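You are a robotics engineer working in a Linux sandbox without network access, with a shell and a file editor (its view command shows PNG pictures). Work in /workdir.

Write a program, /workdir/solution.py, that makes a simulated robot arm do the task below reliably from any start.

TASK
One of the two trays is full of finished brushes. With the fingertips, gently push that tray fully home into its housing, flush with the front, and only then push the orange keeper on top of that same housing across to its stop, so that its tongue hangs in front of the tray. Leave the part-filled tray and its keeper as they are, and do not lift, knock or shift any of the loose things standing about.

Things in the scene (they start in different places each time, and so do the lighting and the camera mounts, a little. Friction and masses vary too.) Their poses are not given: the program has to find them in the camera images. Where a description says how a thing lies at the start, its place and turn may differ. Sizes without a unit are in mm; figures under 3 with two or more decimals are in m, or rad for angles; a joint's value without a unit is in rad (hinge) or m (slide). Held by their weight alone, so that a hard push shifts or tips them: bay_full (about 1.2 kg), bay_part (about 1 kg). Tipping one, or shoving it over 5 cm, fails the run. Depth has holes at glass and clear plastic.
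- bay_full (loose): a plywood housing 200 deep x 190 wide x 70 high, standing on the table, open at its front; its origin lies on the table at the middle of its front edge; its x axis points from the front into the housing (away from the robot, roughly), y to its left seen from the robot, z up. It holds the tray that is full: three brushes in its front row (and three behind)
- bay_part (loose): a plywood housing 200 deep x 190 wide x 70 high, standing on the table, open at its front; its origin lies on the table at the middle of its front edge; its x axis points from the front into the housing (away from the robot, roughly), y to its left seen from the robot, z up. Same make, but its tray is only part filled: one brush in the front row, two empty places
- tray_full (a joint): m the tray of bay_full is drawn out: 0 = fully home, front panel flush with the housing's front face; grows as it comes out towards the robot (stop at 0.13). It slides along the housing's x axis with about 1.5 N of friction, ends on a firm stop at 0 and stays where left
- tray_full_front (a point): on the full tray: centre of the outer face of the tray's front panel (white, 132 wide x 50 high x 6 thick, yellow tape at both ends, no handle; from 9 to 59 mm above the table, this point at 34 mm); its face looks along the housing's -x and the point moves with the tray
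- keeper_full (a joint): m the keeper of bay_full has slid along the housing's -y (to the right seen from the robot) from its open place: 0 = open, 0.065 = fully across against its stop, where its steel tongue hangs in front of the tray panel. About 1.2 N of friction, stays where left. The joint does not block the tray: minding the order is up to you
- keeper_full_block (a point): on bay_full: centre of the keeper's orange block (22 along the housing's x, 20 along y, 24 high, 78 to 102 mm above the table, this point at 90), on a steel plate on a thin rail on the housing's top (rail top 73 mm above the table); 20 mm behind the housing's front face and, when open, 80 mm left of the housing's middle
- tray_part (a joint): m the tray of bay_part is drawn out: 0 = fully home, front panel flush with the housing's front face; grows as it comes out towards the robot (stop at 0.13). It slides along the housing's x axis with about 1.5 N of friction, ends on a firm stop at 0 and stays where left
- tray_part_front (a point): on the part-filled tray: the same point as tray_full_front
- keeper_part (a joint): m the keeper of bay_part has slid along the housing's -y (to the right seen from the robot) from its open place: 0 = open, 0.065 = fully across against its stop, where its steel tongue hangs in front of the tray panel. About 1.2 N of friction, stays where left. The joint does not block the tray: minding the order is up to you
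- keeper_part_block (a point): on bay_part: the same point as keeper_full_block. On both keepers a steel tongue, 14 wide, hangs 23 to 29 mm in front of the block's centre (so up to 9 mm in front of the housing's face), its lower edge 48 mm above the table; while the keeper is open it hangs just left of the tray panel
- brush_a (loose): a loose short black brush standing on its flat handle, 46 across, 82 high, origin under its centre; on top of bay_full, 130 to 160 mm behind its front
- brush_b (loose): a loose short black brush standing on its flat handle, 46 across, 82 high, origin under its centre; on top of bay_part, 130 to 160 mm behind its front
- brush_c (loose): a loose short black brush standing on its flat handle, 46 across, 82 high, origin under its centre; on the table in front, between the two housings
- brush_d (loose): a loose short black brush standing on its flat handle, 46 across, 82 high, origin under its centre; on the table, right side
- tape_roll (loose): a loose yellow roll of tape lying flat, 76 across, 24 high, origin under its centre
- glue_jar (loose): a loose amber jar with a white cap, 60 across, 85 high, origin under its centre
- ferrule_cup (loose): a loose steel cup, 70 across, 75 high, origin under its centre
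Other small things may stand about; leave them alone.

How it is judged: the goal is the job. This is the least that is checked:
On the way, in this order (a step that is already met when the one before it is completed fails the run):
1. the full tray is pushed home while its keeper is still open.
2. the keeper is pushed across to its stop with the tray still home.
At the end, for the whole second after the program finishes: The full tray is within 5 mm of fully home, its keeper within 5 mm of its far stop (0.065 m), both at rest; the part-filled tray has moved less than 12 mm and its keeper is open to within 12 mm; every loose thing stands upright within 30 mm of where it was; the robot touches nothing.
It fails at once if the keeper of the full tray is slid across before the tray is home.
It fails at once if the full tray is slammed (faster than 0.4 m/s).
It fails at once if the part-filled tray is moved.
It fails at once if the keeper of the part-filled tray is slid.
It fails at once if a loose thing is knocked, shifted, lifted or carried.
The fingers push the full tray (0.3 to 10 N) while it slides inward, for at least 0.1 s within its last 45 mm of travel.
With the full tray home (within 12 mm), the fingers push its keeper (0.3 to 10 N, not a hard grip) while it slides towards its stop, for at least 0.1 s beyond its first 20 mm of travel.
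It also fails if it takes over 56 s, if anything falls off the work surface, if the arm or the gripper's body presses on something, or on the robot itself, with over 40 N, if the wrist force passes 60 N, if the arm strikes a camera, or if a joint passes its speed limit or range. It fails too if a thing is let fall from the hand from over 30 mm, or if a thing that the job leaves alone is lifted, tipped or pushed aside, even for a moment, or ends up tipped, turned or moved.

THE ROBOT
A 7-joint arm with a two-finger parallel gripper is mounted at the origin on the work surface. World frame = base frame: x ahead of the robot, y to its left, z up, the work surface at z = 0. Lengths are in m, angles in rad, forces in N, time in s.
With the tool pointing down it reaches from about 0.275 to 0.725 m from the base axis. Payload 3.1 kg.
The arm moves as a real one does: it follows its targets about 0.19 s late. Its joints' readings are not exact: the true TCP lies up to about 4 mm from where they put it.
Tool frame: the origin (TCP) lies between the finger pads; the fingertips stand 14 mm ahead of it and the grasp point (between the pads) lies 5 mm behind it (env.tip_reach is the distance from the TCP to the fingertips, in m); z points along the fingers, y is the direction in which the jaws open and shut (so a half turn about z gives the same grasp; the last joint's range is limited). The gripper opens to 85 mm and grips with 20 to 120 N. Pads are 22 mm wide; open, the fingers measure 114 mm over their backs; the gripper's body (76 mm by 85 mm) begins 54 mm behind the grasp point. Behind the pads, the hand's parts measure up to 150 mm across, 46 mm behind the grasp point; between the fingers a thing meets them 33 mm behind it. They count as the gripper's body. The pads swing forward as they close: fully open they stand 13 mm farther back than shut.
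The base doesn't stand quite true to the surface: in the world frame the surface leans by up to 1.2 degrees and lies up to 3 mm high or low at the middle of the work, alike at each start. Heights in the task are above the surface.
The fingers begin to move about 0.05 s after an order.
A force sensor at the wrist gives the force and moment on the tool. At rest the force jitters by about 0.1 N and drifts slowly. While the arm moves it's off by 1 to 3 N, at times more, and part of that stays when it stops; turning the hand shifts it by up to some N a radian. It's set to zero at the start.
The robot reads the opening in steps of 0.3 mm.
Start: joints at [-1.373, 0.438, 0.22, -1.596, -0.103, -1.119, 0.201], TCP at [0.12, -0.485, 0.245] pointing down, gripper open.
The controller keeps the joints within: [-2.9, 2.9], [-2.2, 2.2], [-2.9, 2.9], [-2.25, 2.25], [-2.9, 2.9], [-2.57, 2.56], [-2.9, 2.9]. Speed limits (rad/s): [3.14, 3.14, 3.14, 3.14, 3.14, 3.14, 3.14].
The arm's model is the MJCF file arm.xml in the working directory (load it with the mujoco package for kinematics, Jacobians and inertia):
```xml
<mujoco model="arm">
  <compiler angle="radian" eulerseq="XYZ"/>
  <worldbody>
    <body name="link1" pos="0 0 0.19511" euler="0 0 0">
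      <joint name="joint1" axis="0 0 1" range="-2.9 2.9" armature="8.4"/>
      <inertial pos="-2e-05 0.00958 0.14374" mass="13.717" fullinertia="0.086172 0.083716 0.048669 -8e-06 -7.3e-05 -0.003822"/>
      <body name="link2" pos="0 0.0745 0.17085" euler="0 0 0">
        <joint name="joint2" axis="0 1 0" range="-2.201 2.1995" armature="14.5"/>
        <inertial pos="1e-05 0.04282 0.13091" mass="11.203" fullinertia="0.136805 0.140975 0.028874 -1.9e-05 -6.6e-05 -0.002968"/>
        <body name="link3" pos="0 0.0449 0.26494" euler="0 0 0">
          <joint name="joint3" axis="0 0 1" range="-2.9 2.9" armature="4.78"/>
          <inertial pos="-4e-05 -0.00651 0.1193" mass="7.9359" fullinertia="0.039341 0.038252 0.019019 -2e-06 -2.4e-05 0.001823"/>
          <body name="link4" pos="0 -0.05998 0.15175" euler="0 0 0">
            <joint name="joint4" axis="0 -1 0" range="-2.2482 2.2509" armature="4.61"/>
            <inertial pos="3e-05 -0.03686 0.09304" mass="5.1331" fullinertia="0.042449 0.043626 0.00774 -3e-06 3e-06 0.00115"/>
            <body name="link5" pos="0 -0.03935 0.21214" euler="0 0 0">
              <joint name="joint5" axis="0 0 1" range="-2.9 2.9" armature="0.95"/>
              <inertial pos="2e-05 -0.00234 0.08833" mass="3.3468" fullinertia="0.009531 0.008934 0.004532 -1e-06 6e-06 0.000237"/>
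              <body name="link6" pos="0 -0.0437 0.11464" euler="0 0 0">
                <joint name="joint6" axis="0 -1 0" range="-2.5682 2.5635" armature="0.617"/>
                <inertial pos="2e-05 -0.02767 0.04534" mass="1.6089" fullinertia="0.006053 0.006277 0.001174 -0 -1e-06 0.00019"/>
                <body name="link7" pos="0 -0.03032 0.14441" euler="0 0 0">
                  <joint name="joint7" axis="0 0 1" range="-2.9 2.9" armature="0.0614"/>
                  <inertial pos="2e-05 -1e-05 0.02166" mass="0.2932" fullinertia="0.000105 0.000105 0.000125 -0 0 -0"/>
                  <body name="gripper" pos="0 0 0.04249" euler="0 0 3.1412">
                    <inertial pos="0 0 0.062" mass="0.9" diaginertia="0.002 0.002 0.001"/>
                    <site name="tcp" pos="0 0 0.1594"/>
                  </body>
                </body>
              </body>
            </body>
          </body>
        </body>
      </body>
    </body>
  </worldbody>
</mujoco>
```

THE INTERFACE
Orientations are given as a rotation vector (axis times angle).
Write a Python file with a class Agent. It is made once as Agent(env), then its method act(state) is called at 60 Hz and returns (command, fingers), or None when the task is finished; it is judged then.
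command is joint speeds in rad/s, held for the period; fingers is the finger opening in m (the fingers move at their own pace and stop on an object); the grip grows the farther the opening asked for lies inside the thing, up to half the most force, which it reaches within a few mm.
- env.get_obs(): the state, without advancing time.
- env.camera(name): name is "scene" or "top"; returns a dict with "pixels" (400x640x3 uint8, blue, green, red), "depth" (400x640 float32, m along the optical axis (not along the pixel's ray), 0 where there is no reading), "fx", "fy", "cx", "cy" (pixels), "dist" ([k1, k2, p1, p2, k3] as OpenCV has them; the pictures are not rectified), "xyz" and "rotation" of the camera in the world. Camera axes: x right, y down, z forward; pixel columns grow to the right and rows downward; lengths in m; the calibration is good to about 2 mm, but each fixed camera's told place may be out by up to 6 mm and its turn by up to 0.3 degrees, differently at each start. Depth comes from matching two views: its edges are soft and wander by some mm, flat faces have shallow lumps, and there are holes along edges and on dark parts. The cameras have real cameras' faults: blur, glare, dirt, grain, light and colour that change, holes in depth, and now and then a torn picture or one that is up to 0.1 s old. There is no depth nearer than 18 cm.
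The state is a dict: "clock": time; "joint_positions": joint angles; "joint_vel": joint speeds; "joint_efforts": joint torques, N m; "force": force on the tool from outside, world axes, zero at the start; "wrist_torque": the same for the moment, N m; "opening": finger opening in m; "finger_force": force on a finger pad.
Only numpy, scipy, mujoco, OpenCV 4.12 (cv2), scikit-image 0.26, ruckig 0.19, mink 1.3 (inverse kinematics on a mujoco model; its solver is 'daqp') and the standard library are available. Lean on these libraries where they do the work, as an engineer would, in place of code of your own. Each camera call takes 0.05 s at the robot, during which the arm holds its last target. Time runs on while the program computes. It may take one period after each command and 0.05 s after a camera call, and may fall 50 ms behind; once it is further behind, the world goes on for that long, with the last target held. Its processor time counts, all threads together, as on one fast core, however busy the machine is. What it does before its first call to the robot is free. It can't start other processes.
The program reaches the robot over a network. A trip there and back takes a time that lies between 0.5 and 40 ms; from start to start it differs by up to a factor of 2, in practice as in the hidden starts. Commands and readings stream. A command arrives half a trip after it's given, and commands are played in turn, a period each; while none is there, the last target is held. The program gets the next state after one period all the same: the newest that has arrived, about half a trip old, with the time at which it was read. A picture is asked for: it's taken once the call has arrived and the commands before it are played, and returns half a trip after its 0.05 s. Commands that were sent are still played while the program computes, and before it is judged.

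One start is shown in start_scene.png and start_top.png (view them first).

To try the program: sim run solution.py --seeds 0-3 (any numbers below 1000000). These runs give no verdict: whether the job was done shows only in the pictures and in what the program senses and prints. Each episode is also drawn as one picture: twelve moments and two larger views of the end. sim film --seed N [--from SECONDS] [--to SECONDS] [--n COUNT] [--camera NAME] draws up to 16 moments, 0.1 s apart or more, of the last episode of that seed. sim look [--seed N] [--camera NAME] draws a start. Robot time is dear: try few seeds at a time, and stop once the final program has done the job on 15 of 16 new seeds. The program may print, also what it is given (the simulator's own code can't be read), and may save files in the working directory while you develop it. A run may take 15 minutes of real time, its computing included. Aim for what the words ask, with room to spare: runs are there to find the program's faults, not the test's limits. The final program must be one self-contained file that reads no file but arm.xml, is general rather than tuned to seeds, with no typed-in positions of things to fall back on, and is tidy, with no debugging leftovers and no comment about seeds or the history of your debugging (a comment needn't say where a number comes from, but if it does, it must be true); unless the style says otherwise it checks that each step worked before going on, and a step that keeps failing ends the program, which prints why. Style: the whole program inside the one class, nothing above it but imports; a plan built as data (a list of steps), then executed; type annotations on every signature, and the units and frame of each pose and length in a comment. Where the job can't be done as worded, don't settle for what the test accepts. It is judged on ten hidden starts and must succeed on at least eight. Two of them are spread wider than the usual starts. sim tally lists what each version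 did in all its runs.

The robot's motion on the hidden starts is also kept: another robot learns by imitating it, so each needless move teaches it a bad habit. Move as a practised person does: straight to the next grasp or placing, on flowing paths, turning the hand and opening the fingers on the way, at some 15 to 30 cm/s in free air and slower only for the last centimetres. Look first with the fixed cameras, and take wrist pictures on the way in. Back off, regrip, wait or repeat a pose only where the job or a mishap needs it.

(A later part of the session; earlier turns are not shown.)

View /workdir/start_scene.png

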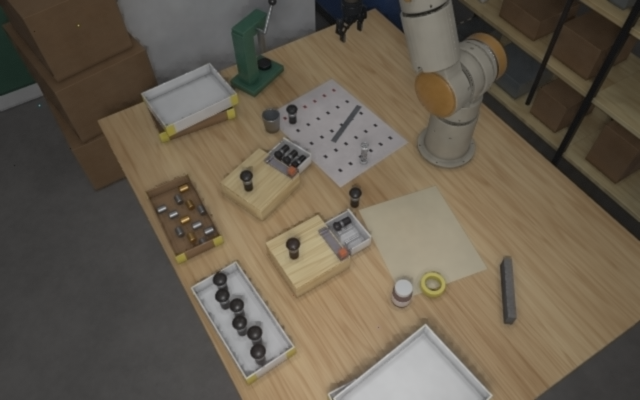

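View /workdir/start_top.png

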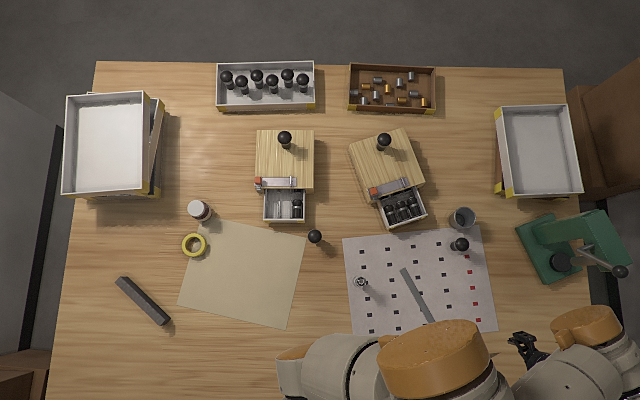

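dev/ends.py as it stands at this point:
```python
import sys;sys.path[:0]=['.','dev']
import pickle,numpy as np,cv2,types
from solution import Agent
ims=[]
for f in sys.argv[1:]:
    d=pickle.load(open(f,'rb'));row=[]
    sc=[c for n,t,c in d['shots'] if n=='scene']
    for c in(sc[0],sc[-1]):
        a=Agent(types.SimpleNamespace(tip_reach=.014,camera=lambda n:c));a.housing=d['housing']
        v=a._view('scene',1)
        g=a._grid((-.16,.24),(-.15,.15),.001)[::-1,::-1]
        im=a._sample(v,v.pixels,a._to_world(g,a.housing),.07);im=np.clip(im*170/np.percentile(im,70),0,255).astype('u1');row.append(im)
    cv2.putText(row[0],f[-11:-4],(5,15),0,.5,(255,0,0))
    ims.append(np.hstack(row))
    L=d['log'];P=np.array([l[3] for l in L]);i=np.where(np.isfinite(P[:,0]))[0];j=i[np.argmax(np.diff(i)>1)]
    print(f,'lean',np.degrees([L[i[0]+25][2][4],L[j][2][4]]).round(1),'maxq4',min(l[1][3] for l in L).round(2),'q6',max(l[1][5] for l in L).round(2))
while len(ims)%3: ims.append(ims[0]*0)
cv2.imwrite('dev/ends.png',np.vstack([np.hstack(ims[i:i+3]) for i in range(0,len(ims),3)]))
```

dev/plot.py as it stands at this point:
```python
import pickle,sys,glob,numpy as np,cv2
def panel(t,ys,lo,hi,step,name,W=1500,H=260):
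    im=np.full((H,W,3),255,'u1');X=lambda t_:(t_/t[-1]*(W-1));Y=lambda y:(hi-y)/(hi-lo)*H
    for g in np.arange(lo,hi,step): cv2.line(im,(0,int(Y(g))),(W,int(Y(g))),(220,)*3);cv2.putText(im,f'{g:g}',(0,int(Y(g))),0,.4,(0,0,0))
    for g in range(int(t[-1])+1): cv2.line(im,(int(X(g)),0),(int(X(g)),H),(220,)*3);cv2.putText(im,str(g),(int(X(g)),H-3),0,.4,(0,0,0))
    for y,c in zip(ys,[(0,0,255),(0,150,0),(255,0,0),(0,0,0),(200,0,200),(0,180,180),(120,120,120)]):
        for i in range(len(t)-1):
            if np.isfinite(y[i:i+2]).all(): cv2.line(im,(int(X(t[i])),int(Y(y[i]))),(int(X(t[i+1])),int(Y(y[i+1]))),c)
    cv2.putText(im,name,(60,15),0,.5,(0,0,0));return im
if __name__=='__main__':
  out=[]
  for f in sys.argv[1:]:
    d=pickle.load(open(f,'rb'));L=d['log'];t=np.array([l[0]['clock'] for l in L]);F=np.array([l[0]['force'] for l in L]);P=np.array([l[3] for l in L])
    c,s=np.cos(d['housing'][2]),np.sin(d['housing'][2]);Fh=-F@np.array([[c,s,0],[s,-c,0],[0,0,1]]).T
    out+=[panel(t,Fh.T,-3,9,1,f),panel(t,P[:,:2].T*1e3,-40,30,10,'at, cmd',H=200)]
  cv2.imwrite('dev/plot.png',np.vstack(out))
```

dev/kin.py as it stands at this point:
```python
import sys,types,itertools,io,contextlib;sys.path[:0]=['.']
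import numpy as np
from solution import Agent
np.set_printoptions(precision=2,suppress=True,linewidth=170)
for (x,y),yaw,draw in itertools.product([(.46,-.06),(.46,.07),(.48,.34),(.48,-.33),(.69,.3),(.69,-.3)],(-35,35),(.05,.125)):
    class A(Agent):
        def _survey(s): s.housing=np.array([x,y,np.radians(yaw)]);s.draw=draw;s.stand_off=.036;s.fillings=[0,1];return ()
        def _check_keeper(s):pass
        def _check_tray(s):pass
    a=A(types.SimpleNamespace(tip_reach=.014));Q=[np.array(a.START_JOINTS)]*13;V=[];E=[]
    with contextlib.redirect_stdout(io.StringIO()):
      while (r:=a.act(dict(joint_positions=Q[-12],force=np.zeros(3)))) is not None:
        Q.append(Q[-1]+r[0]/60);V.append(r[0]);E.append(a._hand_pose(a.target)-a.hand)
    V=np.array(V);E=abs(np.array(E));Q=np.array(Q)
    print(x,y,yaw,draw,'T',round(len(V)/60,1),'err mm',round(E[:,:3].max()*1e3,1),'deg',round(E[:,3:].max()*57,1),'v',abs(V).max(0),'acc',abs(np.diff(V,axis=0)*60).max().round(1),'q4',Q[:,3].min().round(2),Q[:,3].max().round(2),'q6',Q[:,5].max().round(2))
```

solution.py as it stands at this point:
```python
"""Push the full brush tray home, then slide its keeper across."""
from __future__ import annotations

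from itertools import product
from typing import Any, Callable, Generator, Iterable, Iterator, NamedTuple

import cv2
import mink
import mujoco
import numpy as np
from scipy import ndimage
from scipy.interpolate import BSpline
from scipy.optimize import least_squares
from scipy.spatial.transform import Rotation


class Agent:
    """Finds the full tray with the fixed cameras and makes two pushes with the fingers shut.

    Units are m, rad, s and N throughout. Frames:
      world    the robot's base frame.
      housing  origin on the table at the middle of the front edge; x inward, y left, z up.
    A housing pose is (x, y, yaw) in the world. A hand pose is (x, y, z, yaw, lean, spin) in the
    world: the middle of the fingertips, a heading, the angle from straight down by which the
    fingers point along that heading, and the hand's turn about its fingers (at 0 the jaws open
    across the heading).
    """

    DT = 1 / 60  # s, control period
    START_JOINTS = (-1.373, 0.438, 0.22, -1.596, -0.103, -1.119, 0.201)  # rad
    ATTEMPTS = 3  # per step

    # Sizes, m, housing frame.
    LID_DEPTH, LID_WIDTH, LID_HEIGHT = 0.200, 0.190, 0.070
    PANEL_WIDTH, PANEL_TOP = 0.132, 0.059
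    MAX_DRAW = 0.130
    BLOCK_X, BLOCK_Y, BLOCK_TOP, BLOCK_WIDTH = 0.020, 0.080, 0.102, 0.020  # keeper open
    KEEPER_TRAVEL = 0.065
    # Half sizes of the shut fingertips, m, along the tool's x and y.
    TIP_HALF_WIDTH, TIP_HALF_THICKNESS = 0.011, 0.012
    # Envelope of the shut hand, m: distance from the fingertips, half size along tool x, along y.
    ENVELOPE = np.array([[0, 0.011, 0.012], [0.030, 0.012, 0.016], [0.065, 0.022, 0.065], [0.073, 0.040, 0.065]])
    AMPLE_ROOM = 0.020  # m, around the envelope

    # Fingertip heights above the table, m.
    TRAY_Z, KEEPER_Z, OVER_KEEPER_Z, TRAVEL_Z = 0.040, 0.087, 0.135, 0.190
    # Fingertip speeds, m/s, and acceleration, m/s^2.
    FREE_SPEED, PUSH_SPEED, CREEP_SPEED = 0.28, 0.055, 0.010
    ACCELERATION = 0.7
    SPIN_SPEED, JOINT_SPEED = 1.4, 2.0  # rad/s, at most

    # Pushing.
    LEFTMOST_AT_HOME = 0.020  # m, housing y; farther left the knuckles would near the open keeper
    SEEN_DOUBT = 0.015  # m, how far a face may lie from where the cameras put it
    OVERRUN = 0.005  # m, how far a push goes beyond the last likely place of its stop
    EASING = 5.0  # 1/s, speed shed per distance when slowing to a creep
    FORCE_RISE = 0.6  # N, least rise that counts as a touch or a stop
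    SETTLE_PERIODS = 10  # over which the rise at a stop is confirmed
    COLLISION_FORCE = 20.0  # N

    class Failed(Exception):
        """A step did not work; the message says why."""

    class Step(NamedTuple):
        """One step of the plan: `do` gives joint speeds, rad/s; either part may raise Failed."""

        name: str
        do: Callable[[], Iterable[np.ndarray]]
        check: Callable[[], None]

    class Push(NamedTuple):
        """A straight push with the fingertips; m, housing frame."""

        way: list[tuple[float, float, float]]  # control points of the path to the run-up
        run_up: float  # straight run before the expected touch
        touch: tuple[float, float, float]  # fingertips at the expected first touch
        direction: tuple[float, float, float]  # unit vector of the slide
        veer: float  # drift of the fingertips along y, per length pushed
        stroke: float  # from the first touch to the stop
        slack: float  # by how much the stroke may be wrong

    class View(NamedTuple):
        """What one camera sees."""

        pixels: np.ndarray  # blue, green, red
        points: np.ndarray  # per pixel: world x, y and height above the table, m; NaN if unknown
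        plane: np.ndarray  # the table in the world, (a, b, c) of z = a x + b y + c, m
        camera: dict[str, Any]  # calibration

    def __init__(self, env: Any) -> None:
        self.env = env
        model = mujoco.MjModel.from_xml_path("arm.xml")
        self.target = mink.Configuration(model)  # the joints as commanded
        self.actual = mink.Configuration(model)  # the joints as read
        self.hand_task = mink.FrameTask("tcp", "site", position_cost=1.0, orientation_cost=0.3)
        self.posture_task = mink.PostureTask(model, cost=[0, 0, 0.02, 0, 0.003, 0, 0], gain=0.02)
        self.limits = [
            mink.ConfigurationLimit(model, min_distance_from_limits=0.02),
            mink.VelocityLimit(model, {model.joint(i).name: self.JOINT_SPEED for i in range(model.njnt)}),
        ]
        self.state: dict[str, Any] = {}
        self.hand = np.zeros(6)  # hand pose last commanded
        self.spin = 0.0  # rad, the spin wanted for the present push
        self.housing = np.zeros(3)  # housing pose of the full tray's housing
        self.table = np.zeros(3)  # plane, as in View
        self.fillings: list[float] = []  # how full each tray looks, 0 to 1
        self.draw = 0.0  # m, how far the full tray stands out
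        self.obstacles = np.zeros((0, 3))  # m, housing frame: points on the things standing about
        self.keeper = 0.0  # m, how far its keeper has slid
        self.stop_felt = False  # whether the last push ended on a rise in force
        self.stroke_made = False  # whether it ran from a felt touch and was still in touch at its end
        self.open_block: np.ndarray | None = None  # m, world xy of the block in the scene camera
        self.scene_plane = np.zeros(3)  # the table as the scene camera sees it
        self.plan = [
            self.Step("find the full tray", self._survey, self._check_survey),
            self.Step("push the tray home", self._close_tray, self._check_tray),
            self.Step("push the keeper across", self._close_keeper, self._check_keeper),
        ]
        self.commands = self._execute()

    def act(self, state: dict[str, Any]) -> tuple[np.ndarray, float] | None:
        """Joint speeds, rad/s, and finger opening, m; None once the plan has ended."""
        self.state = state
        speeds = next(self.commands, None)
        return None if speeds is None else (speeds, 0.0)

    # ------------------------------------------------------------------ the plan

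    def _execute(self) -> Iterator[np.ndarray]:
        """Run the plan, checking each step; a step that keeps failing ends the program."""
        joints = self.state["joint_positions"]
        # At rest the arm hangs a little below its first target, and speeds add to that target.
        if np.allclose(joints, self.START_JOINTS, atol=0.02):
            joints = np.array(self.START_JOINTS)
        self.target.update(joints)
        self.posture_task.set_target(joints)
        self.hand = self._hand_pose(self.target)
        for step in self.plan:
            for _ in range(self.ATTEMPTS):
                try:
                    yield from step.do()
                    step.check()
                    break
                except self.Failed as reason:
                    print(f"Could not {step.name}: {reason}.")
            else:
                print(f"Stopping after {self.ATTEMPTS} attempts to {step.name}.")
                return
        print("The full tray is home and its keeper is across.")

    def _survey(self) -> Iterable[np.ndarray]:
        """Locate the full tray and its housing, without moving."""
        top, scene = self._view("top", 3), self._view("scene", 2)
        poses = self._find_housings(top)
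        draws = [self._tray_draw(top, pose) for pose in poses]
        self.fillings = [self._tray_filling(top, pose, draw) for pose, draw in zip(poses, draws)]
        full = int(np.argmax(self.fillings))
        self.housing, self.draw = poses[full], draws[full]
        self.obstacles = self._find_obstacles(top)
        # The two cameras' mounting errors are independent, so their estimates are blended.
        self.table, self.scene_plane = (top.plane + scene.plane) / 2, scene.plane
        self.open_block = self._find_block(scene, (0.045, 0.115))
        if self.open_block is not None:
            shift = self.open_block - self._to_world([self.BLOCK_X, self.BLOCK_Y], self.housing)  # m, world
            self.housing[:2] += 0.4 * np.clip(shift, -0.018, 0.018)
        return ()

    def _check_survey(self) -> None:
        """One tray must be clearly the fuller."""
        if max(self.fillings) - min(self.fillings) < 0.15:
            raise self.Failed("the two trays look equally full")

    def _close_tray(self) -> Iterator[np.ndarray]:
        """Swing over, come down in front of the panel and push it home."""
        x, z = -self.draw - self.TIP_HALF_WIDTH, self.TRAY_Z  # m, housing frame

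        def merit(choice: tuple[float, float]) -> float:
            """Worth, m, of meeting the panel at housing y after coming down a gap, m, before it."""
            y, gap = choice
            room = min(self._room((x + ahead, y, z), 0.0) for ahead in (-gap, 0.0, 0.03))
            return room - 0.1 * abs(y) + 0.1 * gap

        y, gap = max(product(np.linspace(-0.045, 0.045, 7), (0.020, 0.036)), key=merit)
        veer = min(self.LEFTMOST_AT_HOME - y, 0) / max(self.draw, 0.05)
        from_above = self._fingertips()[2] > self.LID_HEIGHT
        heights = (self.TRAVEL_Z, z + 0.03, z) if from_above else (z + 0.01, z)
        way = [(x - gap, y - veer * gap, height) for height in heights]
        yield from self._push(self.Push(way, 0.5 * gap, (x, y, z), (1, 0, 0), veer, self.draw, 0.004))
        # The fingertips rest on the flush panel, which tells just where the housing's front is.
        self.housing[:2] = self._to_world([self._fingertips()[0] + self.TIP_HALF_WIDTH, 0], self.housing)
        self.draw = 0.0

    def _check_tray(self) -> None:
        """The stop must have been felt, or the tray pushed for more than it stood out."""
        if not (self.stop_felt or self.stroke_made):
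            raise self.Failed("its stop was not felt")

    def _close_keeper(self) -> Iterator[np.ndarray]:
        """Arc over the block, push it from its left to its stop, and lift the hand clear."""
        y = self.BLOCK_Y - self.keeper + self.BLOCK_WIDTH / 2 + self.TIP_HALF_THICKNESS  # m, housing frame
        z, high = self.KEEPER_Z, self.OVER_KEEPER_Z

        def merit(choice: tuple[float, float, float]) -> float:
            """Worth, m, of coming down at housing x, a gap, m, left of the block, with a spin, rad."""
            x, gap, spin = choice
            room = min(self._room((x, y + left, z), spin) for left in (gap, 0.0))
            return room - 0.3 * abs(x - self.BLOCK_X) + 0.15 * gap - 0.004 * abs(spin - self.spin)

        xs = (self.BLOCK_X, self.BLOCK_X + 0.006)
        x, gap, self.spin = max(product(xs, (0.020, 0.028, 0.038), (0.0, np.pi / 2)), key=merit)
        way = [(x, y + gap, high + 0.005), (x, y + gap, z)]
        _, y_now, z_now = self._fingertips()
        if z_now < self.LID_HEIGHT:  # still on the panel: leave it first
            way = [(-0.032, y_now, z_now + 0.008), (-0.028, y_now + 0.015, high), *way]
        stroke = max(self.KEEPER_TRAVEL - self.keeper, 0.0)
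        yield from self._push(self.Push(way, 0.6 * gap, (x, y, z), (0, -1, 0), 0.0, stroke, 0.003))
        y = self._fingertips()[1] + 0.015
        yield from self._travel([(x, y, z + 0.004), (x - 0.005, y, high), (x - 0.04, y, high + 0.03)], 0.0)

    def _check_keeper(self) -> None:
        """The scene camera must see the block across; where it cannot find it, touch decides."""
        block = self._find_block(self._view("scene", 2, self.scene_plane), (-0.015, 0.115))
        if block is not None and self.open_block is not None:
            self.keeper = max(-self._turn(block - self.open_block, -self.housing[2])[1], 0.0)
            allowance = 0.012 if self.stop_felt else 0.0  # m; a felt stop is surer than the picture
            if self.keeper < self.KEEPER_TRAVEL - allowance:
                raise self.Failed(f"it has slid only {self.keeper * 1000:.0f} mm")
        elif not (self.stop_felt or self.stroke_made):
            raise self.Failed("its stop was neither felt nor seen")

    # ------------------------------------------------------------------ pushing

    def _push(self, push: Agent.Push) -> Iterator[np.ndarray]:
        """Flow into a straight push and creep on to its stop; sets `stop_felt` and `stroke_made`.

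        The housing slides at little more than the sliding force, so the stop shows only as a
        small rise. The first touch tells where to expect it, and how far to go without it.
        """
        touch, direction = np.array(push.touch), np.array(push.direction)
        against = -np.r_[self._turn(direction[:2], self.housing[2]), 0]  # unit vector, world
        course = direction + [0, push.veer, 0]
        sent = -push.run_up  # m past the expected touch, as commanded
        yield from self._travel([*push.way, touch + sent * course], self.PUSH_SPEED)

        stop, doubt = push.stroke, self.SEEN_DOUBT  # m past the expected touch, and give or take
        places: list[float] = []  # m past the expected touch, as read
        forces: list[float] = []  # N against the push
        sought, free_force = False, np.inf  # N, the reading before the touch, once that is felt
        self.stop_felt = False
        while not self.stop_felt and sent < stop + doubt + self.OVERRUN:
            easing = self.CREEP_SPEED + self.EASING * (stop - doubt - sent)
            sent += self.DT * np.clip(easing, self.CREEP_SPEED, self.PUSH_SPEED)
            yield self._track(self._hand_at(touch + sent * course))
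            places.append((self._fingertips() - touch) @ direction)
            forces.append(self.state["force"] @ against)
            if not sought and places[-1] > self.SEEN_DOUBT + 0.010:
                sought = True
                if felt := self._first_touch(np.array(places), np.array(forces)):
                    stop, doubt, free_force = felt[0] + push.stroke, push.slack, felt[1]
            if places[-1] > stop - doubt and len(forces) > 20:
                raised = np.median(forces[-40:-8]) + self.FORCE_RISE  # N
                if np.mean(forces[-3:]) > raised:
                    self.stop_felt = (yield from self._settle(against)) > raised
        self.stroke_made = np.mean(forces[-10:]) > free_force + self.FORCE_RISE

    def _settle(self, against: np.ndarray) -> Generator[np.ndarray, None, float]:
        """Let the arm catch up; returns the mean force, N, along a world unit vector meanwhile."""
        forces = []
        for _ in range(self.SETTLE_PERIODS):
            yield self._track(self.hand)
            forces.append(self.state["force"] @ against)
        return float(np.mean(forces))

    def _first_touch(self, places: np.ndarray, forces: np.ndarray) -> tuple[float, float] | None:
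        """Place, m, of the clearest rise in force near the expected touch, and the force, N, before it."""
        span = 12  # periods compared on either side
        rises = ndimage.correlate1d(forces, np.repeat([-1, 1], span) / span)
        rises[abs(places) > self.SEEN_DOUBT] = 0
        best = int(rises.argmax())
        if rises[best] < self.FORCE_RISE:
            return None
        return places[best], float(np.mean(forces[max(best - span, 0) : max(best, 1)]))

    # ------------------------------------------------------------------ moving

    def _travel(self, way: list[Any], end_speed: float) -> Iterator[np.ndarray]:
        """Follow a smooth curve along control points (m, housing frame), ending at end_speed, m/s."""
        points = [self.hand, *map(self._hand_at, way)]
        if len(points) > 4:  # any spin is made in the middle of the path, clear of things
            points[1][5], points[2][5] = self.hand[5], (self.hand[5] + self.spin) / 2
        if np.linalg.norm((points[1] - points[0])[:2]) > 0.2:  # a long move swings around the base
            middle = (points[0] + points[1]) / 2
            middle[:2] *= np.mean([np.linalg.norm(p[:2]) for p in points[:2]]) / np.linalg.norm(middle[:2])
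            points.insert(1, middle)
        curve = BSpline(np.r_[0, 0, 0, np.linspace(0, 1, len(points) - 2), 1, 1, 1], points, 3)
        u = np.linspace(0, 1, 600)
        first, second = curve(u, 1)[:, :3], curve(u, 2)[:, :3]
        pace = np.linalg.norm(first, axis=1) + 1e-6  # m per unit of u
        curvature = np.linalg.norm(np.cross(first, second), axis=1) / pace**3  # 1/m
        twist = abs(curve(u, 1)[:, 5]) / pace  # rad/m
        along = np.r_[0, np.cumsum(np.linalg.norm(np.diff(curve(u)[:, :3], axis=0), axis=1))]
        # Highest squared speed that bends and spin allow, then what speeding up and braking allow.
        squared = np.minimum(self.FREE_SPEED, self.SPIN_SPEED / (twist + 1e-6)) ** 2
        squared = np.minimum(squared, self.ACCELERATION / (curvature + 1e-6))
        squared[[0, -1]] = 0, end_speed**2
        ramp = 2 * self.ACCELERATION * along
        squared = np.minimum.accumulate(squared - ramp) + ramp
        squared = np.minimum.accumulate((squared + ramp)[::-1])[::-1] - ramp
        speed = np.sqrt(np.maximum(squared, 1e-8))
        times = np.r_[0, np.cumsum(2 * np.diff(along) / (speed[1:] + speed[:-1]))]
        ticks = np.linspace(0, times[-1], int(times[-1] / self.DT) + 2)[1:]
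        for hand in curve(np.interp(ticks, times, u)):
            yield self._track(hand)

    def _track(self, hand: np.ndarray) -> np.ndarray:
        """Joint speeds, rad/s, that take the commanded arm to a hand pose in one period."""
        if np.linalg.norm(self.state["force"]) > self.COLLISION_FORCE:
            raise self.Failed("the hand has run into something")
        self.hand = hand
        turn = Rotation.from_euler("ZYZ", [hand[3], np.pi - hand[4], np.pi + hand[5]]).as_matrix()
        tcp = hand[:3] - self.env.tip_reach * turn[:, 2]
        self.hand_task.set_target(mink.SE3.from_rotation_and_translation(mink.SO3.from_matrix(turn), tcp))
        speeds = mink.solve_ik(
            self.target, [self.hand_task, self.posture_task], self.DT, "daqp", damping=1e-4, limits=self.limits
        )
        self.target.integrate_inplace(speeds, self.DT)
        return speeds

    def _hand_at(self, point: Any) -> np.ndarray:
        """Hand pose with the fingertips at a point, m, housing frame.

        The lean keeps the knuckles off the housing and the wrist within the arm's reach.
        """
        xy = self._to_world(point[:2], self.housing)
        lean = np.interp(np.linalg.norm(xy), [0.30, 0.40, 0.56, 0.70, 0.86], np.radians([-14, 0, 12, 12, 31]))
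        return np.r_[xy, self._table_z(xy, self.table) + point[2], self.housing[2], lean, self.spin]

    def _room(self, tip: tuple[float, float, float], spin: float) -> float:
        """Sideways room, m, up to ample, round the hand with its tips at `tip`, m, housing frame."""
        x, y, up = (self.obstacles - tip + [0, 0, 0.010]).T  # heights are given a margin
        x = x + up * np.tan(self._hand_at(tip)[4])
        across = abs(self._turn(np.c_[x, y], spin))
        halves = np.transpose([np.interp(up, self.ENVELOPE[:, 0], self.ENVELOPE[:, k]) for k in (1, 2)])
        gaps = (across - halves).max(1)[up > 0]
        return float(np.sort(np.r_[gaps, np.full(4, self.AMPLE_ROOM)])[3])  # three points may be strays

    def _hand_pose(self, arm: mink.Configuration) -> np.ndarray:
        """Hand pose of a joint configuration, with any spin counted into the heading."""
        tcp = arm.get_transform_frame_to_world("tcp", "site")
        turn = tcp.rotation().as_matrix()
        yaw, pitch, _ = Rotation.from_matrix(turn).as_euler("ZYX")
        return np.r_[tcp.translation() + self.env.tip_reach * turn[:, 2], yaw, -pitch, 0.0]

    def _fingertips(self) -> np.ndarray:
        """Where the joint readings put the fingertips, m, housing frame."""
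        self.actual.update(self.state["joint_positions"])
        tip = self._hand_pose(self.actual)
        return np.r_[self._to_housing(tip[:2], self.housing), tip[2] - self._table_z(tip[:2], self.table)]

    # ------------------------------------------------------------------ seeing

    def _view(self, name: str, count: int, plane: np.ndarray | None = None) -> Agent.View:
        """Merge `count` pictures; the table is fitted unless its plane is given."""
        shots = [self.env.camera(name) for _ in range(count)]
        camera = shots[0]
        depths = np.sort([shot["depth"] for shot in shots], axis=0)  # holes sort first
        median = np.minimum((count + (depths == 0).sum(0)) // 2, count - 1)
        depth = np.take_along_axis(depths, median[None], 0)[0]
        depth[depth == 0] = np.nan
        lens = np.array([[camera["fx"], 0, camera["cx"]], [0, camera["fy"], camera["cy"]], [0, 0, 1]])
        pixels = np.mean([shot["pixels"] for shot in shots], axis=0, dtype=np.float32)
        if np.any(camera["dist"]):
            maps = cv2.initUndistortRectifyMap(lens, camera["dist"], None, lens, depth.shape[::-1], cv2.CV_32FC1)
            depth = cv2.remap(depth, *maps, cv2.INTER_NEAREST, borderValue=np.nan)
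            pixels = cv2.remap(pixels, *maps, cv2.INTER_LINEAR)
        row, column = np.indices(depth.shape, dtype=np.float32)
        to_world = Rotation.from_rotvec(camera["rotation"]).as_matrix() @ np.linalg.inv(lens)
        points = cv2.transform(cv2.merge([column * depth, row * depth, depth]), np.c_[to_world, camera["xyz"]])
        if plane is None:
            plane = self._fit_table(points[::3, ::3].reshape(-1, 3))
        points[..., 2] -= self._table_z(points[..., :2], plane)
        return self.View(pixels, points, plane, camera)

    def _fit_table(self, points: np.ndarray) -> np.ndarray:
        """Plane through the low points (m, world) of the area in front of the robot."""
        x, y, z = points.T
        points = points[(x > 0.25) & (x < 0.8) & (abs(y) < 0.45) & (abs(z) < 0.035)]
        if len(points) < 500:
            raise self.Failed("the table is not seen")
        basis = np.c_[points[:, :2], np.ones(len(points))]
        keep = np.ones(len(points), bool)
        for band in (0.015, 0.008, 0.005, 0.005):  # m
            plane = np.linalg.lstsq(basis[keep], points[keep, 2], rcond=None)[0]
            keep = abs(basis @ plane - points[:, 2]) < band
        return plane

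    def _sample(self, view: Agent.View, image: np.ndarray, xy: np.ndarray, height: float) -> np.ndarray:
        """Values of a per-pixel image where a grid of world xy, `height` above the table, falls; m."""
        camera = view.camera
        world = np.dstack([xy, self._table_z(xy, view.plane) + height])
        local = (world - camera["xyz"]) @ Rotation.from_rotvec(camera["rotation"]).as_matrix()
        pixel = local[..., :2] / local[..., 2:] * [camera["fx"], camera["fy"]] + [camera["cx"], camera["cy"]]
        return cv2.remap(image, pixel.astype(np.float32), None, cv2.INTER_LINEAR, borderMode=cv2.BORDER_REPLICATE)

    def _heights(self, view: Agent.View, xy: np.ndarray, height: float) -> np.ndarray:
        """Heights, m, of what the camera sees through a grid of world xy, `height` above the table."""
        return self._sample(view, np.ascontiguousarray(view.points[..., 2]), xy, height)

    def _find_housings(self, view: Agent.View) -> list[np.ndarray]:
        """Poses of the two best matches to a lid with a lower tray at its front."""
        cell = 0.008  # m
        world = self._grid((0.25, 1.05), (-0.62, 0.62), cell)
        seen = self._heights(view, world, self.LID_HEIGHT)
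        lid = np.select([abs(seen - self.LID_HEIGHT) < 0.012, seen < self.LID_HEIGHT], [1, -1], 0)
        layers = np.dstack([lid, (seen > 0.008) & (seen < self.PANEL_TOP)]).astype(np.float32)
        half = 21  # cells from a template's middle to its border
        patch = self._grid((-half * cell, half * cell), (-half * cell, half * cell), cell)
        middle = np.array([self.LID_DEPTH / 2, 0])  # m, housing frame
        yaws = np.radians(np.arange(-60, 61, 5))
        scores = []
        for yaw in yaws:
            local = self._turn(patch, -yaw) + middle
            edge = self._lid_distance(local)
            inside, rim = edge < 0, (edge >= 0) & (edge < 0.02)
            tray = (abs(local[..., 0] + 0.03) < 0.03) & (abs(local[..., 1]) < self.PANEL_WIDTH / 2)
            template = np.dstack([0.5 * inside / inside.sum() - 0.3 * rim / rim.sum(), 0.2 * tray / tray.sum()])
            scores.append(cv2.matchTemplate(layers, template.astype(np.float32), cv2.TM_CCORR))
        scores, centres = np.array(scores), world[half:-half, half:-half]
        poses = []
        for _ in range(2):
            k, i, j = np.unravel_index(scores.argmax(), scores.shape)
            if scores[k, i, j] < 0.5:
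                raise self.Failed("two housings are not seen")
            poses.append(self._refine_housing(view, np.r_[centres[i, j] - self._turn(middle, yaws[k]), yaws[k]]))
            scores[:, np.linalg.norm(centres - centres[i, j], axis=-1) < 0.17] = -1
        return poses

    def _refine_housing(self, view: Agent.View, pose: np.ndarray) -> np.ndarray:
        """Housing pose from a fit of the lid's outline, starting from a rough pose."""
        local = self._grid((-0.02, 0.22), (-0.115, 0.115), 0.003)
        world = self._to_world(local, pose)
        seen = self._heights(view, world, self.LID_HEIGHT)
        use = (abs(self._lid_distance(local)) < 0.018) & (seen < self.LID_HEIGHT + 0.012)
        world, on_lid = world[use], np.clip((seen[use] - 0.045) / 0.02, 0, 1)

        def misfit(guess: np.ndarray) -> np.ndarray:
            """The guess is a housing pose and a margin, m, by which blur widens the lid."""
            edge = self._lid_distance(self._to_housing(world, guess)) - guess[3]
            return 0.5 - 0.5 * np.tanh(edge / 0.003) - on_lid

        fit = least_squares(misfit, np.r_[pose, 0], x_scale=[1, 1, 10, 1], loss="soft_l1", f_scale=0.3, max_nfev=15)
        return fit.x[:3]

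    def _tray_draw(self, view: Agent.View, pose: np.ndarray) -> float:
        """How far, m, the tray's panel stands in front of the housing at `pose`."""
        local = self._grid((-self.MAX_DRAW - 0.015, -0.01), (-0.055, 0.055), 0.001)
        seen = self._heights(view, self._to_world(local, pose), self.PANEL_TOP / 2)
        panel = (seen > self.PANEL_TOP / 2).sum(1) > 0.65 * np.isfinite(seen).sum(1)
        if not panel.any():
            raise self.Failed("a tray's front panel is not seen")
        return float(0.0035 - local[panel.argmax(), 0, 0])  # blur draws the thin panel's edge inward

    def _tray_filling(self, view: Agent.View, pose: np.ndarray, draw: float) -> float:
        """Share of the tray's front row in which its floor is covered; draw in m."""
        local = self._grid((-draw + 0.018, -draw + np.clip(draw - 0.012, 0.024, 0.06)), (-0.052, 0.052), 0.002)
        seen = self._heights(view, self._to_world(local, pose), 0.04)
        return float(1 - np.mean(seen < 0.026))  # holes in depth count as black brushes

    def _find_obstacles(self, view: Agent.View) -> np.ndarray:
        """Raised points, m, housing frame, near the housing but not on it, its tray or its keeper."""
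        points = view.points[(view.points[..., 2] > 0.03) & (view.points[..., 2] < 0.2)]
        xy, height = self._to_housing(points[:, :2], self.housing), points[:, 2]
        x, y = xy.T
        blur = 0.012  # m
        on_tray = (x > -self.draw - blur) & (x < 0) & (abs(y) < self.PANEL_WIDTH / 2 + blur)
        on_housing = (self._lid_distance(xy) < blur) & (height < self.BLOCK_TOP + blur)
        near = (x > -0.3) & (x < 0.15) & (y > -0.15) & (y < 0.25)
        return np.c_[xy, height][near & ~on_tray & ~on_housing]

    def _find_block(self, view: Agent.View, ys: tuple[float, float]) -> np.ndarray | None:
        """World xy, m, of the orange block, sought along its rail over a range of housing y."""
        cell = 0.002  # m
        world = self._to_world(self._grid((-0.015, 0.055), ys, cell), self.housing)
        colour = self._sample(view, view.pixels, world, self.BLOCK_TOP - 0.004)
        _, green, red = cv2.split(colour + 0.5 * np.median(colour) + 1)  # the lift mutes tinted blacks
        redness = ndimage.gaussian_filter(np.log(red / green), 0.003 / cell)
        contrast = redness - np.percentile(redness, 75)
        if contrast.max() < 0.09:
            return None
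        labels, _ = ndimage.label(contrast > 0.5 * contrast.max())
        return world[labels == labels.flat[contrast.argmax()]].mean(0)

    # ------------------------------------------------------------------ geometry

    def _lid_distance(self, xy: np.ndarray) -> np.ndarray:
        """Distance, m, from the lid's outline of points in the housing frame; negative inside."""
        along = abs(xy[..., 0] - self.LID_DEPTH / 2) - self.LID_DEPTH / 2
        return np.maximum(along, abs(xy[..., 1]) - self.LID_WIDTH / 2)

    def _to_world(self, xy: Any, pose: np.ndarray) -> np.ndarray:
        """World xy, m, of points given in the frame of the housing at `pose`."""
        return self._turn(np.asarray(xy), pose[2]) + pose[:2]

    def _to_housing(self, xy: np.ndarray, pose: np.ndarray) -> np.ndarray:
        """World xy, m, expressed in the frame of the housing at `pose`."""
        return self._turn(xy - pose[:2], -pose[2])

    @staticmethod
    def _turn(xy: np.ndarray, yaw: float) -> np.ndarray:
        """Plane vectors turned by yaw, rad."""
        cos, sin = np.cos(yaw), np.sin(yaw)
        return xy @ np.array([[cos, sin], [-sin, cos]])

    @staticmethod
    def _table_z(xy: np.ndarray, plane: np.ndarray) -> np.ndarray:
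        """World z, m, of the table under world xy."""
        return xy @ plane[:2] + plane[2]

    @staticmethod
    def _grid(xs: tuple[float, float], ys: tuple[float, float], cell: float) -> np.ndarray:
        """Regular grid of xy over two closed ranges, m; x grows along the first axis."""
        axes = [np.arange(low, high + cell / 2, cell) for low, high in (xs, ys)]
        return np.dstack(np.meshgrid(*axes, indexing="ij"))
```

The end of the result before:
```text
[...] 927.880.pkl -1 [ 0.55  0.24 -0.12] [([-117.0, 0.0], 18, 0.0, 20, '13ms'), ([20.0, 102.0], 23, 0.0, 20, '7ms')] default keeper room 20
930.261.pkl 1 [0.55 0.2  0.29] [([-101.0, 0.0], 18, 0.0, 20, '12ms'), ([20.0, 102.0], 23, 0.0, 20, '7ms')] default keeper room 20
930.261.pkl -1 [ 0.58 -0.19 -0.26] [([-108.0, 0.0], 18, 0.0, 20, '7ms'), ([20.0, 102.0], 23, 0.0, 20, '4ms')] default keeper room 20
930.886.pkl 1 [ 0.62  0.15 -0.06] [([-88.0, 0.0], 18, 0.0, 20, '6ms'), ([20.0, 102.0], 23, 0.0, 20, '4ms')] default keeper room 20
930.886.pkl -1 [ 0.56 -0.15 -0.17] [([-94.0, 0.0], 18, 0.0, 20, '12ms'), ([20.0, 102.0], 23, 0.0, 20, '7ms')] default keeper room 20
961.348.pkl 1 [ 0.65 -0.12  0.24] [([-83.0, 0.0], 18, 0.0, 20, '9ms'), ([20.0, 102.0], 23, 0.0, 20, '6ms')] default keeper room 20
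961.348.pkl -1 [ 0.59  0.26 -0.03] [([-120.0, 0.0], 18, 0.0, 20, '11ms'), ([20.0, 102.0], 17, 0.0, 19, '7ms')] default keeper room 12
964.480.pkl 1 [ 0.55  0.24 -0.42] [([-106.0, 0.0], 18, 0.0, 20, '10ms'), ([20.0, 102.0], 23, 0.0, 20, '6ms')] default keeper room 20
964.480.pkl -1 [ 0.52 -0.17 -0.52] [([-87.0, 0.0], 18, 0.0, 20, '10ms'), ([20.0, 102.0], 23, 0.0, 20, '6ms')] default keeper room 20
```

```bash
cd /workdir; cat solution.py dev/tail.py > dev/logged.py
cat dev/logged.py - > dev/tight.py <<'E'

_L = Agent
class Agent(_L):
    def _room(self, tip, spin):
        if tip[2] < .06: return min(super()._room(tip, spin), tip[1] - .03 + (tip[0] + self.draw + .031) * (tip[0] < -self.draw - .032))
        return .02 * (spin > 1) - max(tip[1] - .122, 0)
E
cat dev/logged.py - > dev/retry.py <<'E'

_L = Agent
class Agent(_L):
    n = 0; k = 0
    def _check_tray(self):
        self.n += 1
        if self.n == 1: raise self.Failed('forced')
        super()._check_tray()
    def _push(self, p):
        if p.direction[1]:
            self.k += 1
            if self.k == 1: p = p._replace(stroke=.028)
        yield from super()._push(p)
E
(sim run dev/tight.py --seeds 13-14; sim run dev/retry.py --seeds 15) | tee dev/out.txt;  python dev/ends.py $(grep -o 'data/r.*pkl' dev/out.txt); python dev/plot.py $(grep -o 'data/r.*pkl' dev/out.txt)
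```

View /workdir/dev/ends.png

View /workdir/dev/plot.png

```text
seed 13: ran (11.51 s, 0.18 s of it while the program computed)
  peaks (forces smoothed over 0.04 s; joint_speed as a share of its limit): {'wrist_N': 7.02, 'joint_speed': 0.54}
  printed:
    housing [ 0.5   -0.241  0.151] fill [0.75 0.24] block True
      push at [-0.111  0.045  0.04 ] run_up 0.01 spin 0.0 room 0.02
    stroke 100 touch -0.5 doubt 0.004 stop-vs-pred -0.8 over 1.6 slide 1.6 felt True made True
      push at [0.02  0.102 0.087] run_up 0.012 spin 1.57 room 0.02
    stroke 65 touch 11.5 doubt 0.003 stop-vs-pred -0.5 over 2.0 slide 1.4 felt True made True
    slid 66.9
    The full tray is home and its keeper is across.
    /workdir/data/r1799216271.964.pkl
seed 14: ran (11.86 s, 0.1 s of it while the program computed)
  peaks (forces smoothed over 0.04 s; joint_speed as a share of its limit): {'wrist_N': 7.5, 'joint_speed': 0.52}
  printed:
    housing [ 0.642 -0.227  0.181] fill [0.8  0.22] block True
      push at [-0.113  0.045  0.04 ] run_up 0.01 spin 0.0 room 0.02
    stroke 102 touch 5.1 doubt 0.004 stop-vs-pred -2.9 over 2.3 slide 1.9 felt True made True
      push at [0.02  0.102 0.087] run_up 0.012 spin 1.57 room 0.02
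    stroke 65 touch 12.4 doubt 0.003 stop-vs-pred -0.5 over 2.1 slide 1.2 felt True made True
    slid 68.1
    The full tray is home and its keeper is across.
    /workdir/data/r1799216269.381.pkl
seed 13 drawn, picture: /workdir/pics/film_25_13.png
seed 14 drawn, picture: /workdir/pics/film_25_14.png
2 run
seed 15: ran (20.47 s, 0.07 s of it while the program computed)
  peaks (forces smoothed over 0.04 s; joint_speed as a share of its limit): {'wrist_N': 5.61, 'joint_speed': 0.27}
  printed:
    housing [ 0.618  0.122 -0.401] fill [0.27 0.77] block True
      push at [-0.093  0.     0.04 ] run_up 0.018 spin 0.0 room 0.02
    stroke 82 touch 8.6 doubt 0.004 stop-vs-pred -2.0 over 3.1 slide 1.5 felt True made True
    Could not push the tray home: forced.
      push at [-0.011  0.     0.04 ] run_up 0.018 spin 0.0 room 0.02
    stroke 0 touch 0.0 doubt 0.015 stop-vs-pred 1.4 over 1.9 slide -inf felt True made False
      push at [0.02  0.102 0.087] run_up 0.023 spin 0.0 room 0.02
    stroke 28 touch -0.4 doubt 0.003 stop-vs-pred 6.1 over 1.9 slide 1.3 felt False made True
    Could not push the keeper across: it has slid only 38 mm.
      push at [0.02  0.064 0.087] run_up 0.023 spin 0.0 room 0.02
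    stroke 27 touch -2.1 doubt 0.003 stop-vs-pred 1.7 over 2.0 slide 1.5 felt True made True
    slid 70.7
    The full tray is home and its keeper is across.
    /workdir/data/r1799216335.368.pkl
seed 15 drawn, picture: /workdir/pics/film_26_15.png
1 run
data/r1799216271.964.pkl lean [ 3.9 10.1] maxq4 -2.12 q6 -0.43
data/r1799216269.381.pkl lean [12. 12.] maxq4 -1.85 q6 -0.44
data/r1799216335.368.pkl lean [12. 12.] maxq4 -1.94 q6 -0.46
```

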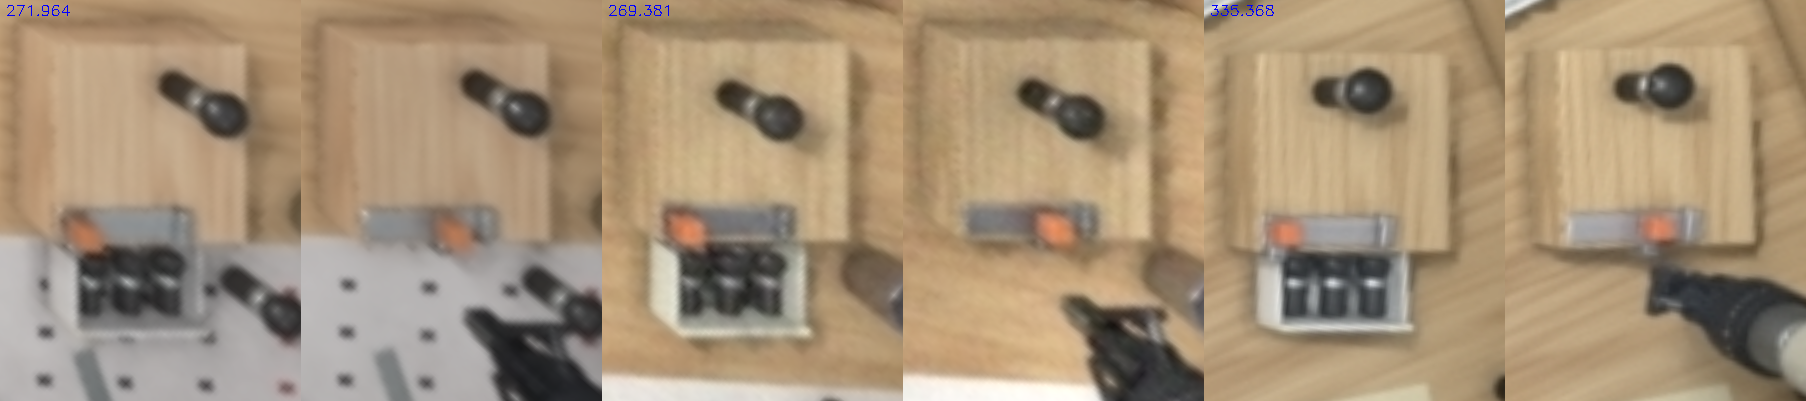

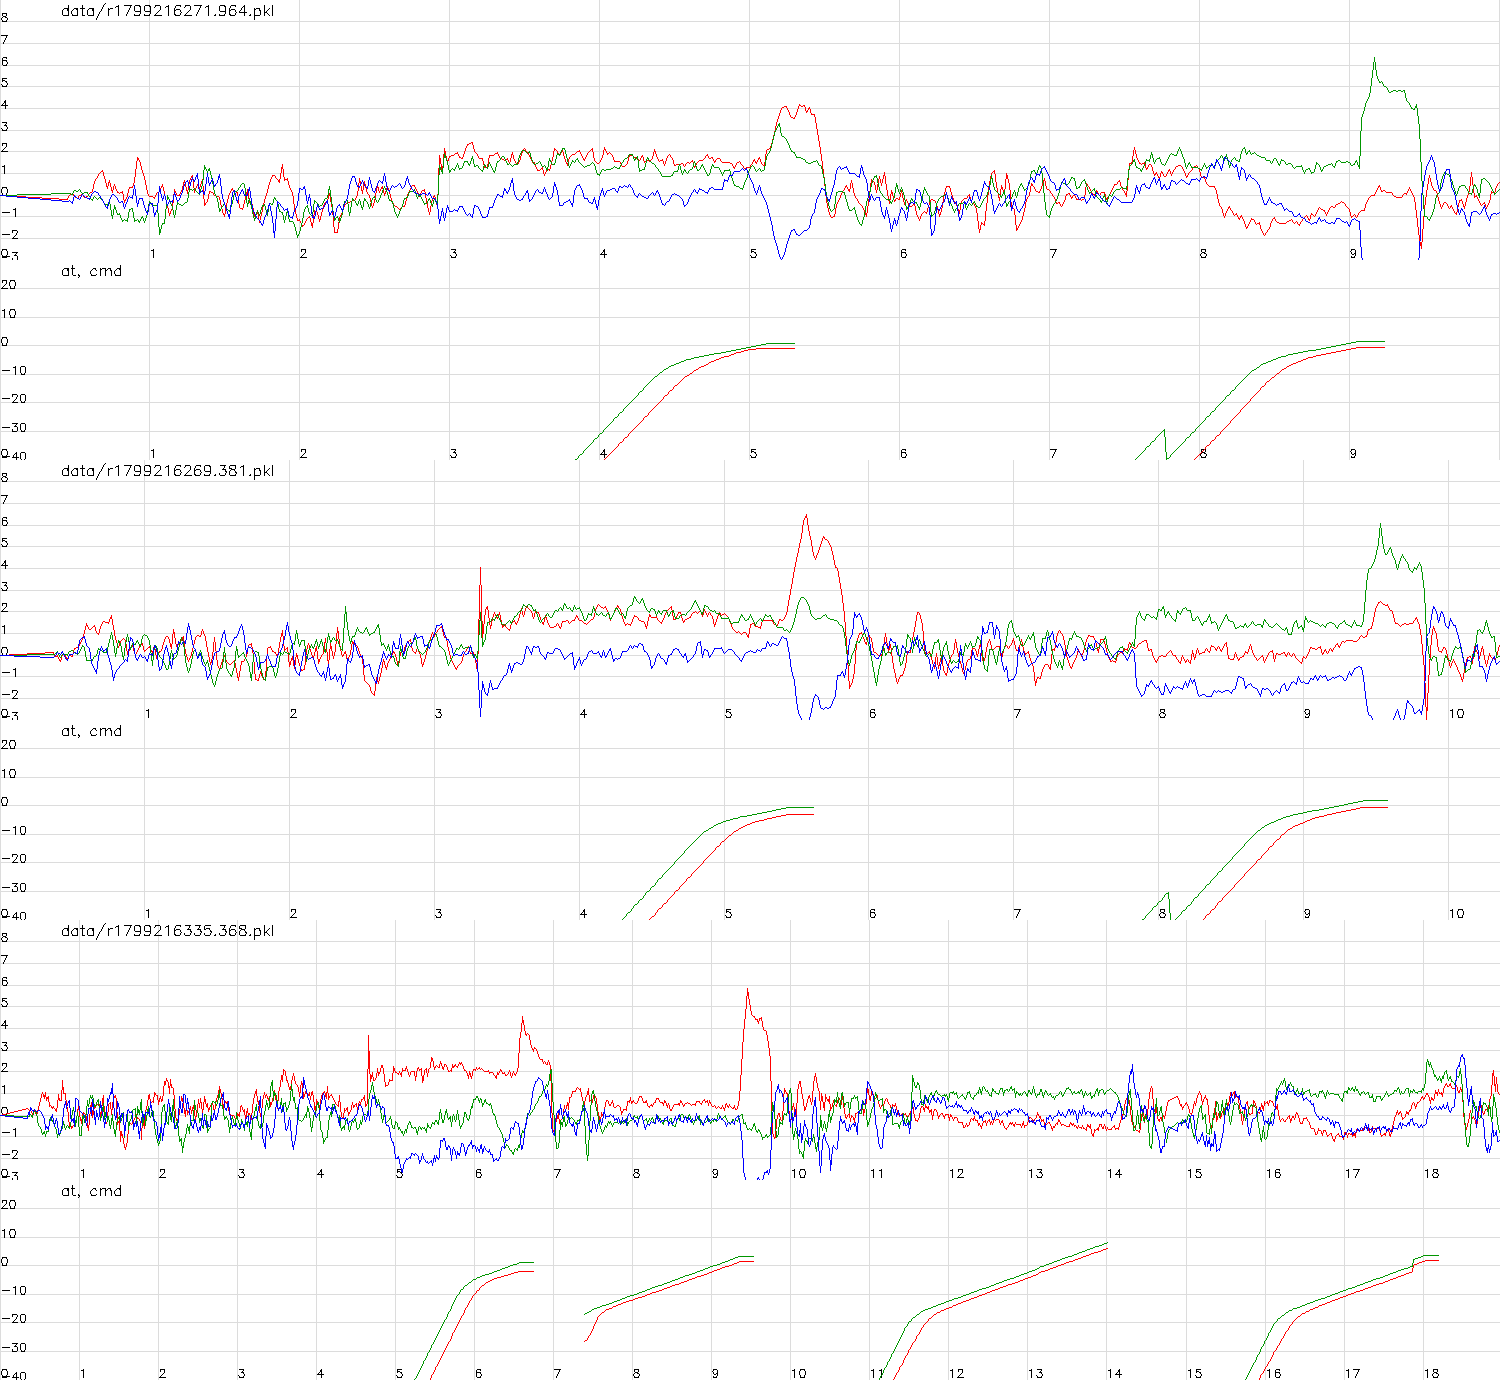

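```bash
cd /workdir; python - <<'E'
s=open('solution.py').read()
def rep(a,b):
    global s
    assert s.count(a)==1,a
    s=s.replace(a,b)
def between(a,b,new):
    global s
    i=s.index(a);j=s.index(b,i);s=s[:i]+new+s[j:]
rep('''        way = [(x, y + gap, high''','''        y -= 0.005 * np.sin(self.spin)  # the fingers' edges touch later than their backs
        way = [(x, y + gap, high''')
rep("check: Callable[[], None]","check: Callable[[], str]  # says what shows that the step worked")
rep("                    step.check()\n",'                    print(f"Done: {step.name} ({step.check()}).")\n')
rep('''        print("The full tray is home and its keeper is across.")\n''','')
rep("_check_survey(self) -> None","_check_survey(self) -> str")
rep('''equally full")\n''','''equally full")\n        return f"it stands {self.draw * 1000:.0f} mm out"\n''')
rep("_check_tray(self) -> None","_check_tray(self) -> str")
rep('''raise self.Failed("its stop was not felt")\n''','''raise self.Failed("its stop was not felt")\n        return "stop felt" if self.stop_felt else "whole stroke made"\n''')
between("    def _check_keeper","    # ------------------------------------------------------------------ pushing",'''    def _check_keeper(self) -> str:
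        """The scene camera must see the block across; where it cannot find it, touch decides."""
        block = self._find_block(self._view("scene", 2, self.scene_plane), (-0.015, 0.115))
        touch = "stop felt" if self.stop_felt else "stop not felt"
        if block is None or self.open_block is None:
            if not (self.stop_felt or self.stroke_made):
                raise self.Failed("its stop was neither felt nor seen")
            return f"{touch}, block not seen"
        self.keeper = max(-self._turn(block - self.open_block, -self.housing[2])[1], 0.0)
        allowance = 0.012 if self.stop_felt else 0.0  # m; a felt stop is surer than the picture
        if self.keeper < self.KEEPER_TRAVEL - allowance:
            raise self.Failed(f"it has slid only {self.keeper * 1000:.0f} mm")
        return f"{touch}, block seen to have moved {self.keeper * 1000:.0f} mm"

''')
rep("        sought, free_force = False, np.inf  # N, the reading before the touch, once that is felt\n","        sought = False  # whether the first touch has been looked for\n        free_force = np.inf  # N, the reading before the first touch, once that is felt\n")
rep("    # Half sizes of the shut fingertips, m, along the tool's x and y.","    # From the middle of the shut fingertips to where they touch, m, along the tool's x and y.")
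open('solution.py','w').write(s)
E
python dev/kin.py | cut -c1-60 | awk '{print $9}' | xargs; awk 'length>120' solution.py; sim run solution.py --seeds 100-107 | tee dev/f1.txt
```

```text
0.0 0.0 0.0 0.1 0.0 0.0 0.0 0.0 0.1 0.1 0.0 0.0 0.0 0.0 0.0 0.1 16.5 16.5 0.0 0.0 0.0 0.0 0.0 0.0
seed 100: ran (12.32 s, 0.16 s of it while the program computed)
  peaks (forces smoothed over 0.04 s; joint_speed as a share of its limit): {'wrist_N': 4.99, 'joint_speed': 0.27}
  printed:
    Done: find the full tray (it stands 72 mm out).
    Done: push the tray home (stop felt).
    Done: push the keeper across (stop felt, block seen to have moved 68 mm).
seed 101: ran (11.29 s, 0.19 s of it while the program computed)
  peaks (forces smoothed over 0.04 s; joint_speed as a share of its limit): {'wrist_N': 6.43, 'joint_speed': 0.24}
  printed:
    Done: find the full tray (it stands 91 mm out).
    Done: push the tray home (stop felt).
    Done: push the keeper across (stop felt, block seen to have moved 66 mm).
seed 102: ran (13.02 s, 0.2 s of it while the program computed)
  peaks (forces smoothed over 0.04 s; joint_speed as a share of its limit): {'wrist_N': 5.23, 'joint_speed': 0.25}
  printed:
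    Done: find the full tray (it stands 102 mm out).
    Done: push the tray home (stop felt).
    Done: push the keeper across (stop felt, block seen to have moved 66 mm).
seed 103: ran (10.99 s, 0.12 s of it while the program computed)
  peaks (forces smoothed over 0.04 s; joint_speed as a share of its limit): {'wrist_N': 6.52, 'joint_speed': 0.27}
  printed:
    Done: find the full tray (it stands 76 mm out).
    Done: push the tray home (stop felt).
    Done: push the keeper across (stop felt, block seen to have moved 67 mm).
seed 104: ran (13.16 s, 0.47 s of it while the program computed)
  peaks (forces smoothed over 0.04 s; joint_speed as a share of its limit): {'wrist_N': 3.27, 'joint_speed': 0.23}
  printed:
    Done: find the full tray (it stands 91 mm out).
    Done: push the tray home (stop felt).
    Done: push the keeper across (stop felt, block seen to have moved 69 mm).
seed 105: ran (13.1 s, 0.38 s of it while the program computed)
  peaks (forces smoothed over 0.04 s; joint_speed as a share of its limit): {'wrist_N': 5.26, 'joint_speed': 0.24}
  printed:
    Done: find the full tray (it stands 84 mm out).
    Done: push the tray home (stop felt).
    Done: push the keeper across (stop felt, block seen to have moved 67 mm).
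seed 106: ran (11.97 s, 0.2 s of it while the program computed)
  peaks (forces smoothed over 0.04 s; joint_speed as a share of its limit): {'wrist_N': 4.94, 'joint_speed': 0.23}
  printed:
    Done: find the full tray (it stands 107 mm out).
    Done: push the tray home (stop felt).
    Done: push the keeper across (stop felt, block seen to have moved 69 mm).
seed 107: ran (13.16 s, 0.33 s of it while the program computed)
  peaks (forces smoothed over 0.04 s; joint_speed as a share of its limit): {'wrist_N': 5.11, 'joint_speed': 0.22}
  printed:
    Done: find the full tray (it stands 110 mm out).
    Done: push the tray home (stop felt).
    Done: push the keeper across (stop felt, block seen to have moved 69 mm).
seed 100 drawn, picture: /workdir/pics/film_34_100.png
seed 101 drawn, picture: /workdir/pics/film_34_101.png
seed 102 drawn, picture: /workdir/pics/film_34_102.png
seed 103 drawn, picture: /workdir/pics/film_34_103.png
seed 104 drawn, picture: /workdir/pics/film_34_104.png
seed 105 drawn, picture: /workdir/pics/film_34_105.png
seed 106 drawn, picture: /workdir/pics/film_34_106.png
seed 107 drawn, picture: /workdir/pics/film_34_107.png
8 run
```

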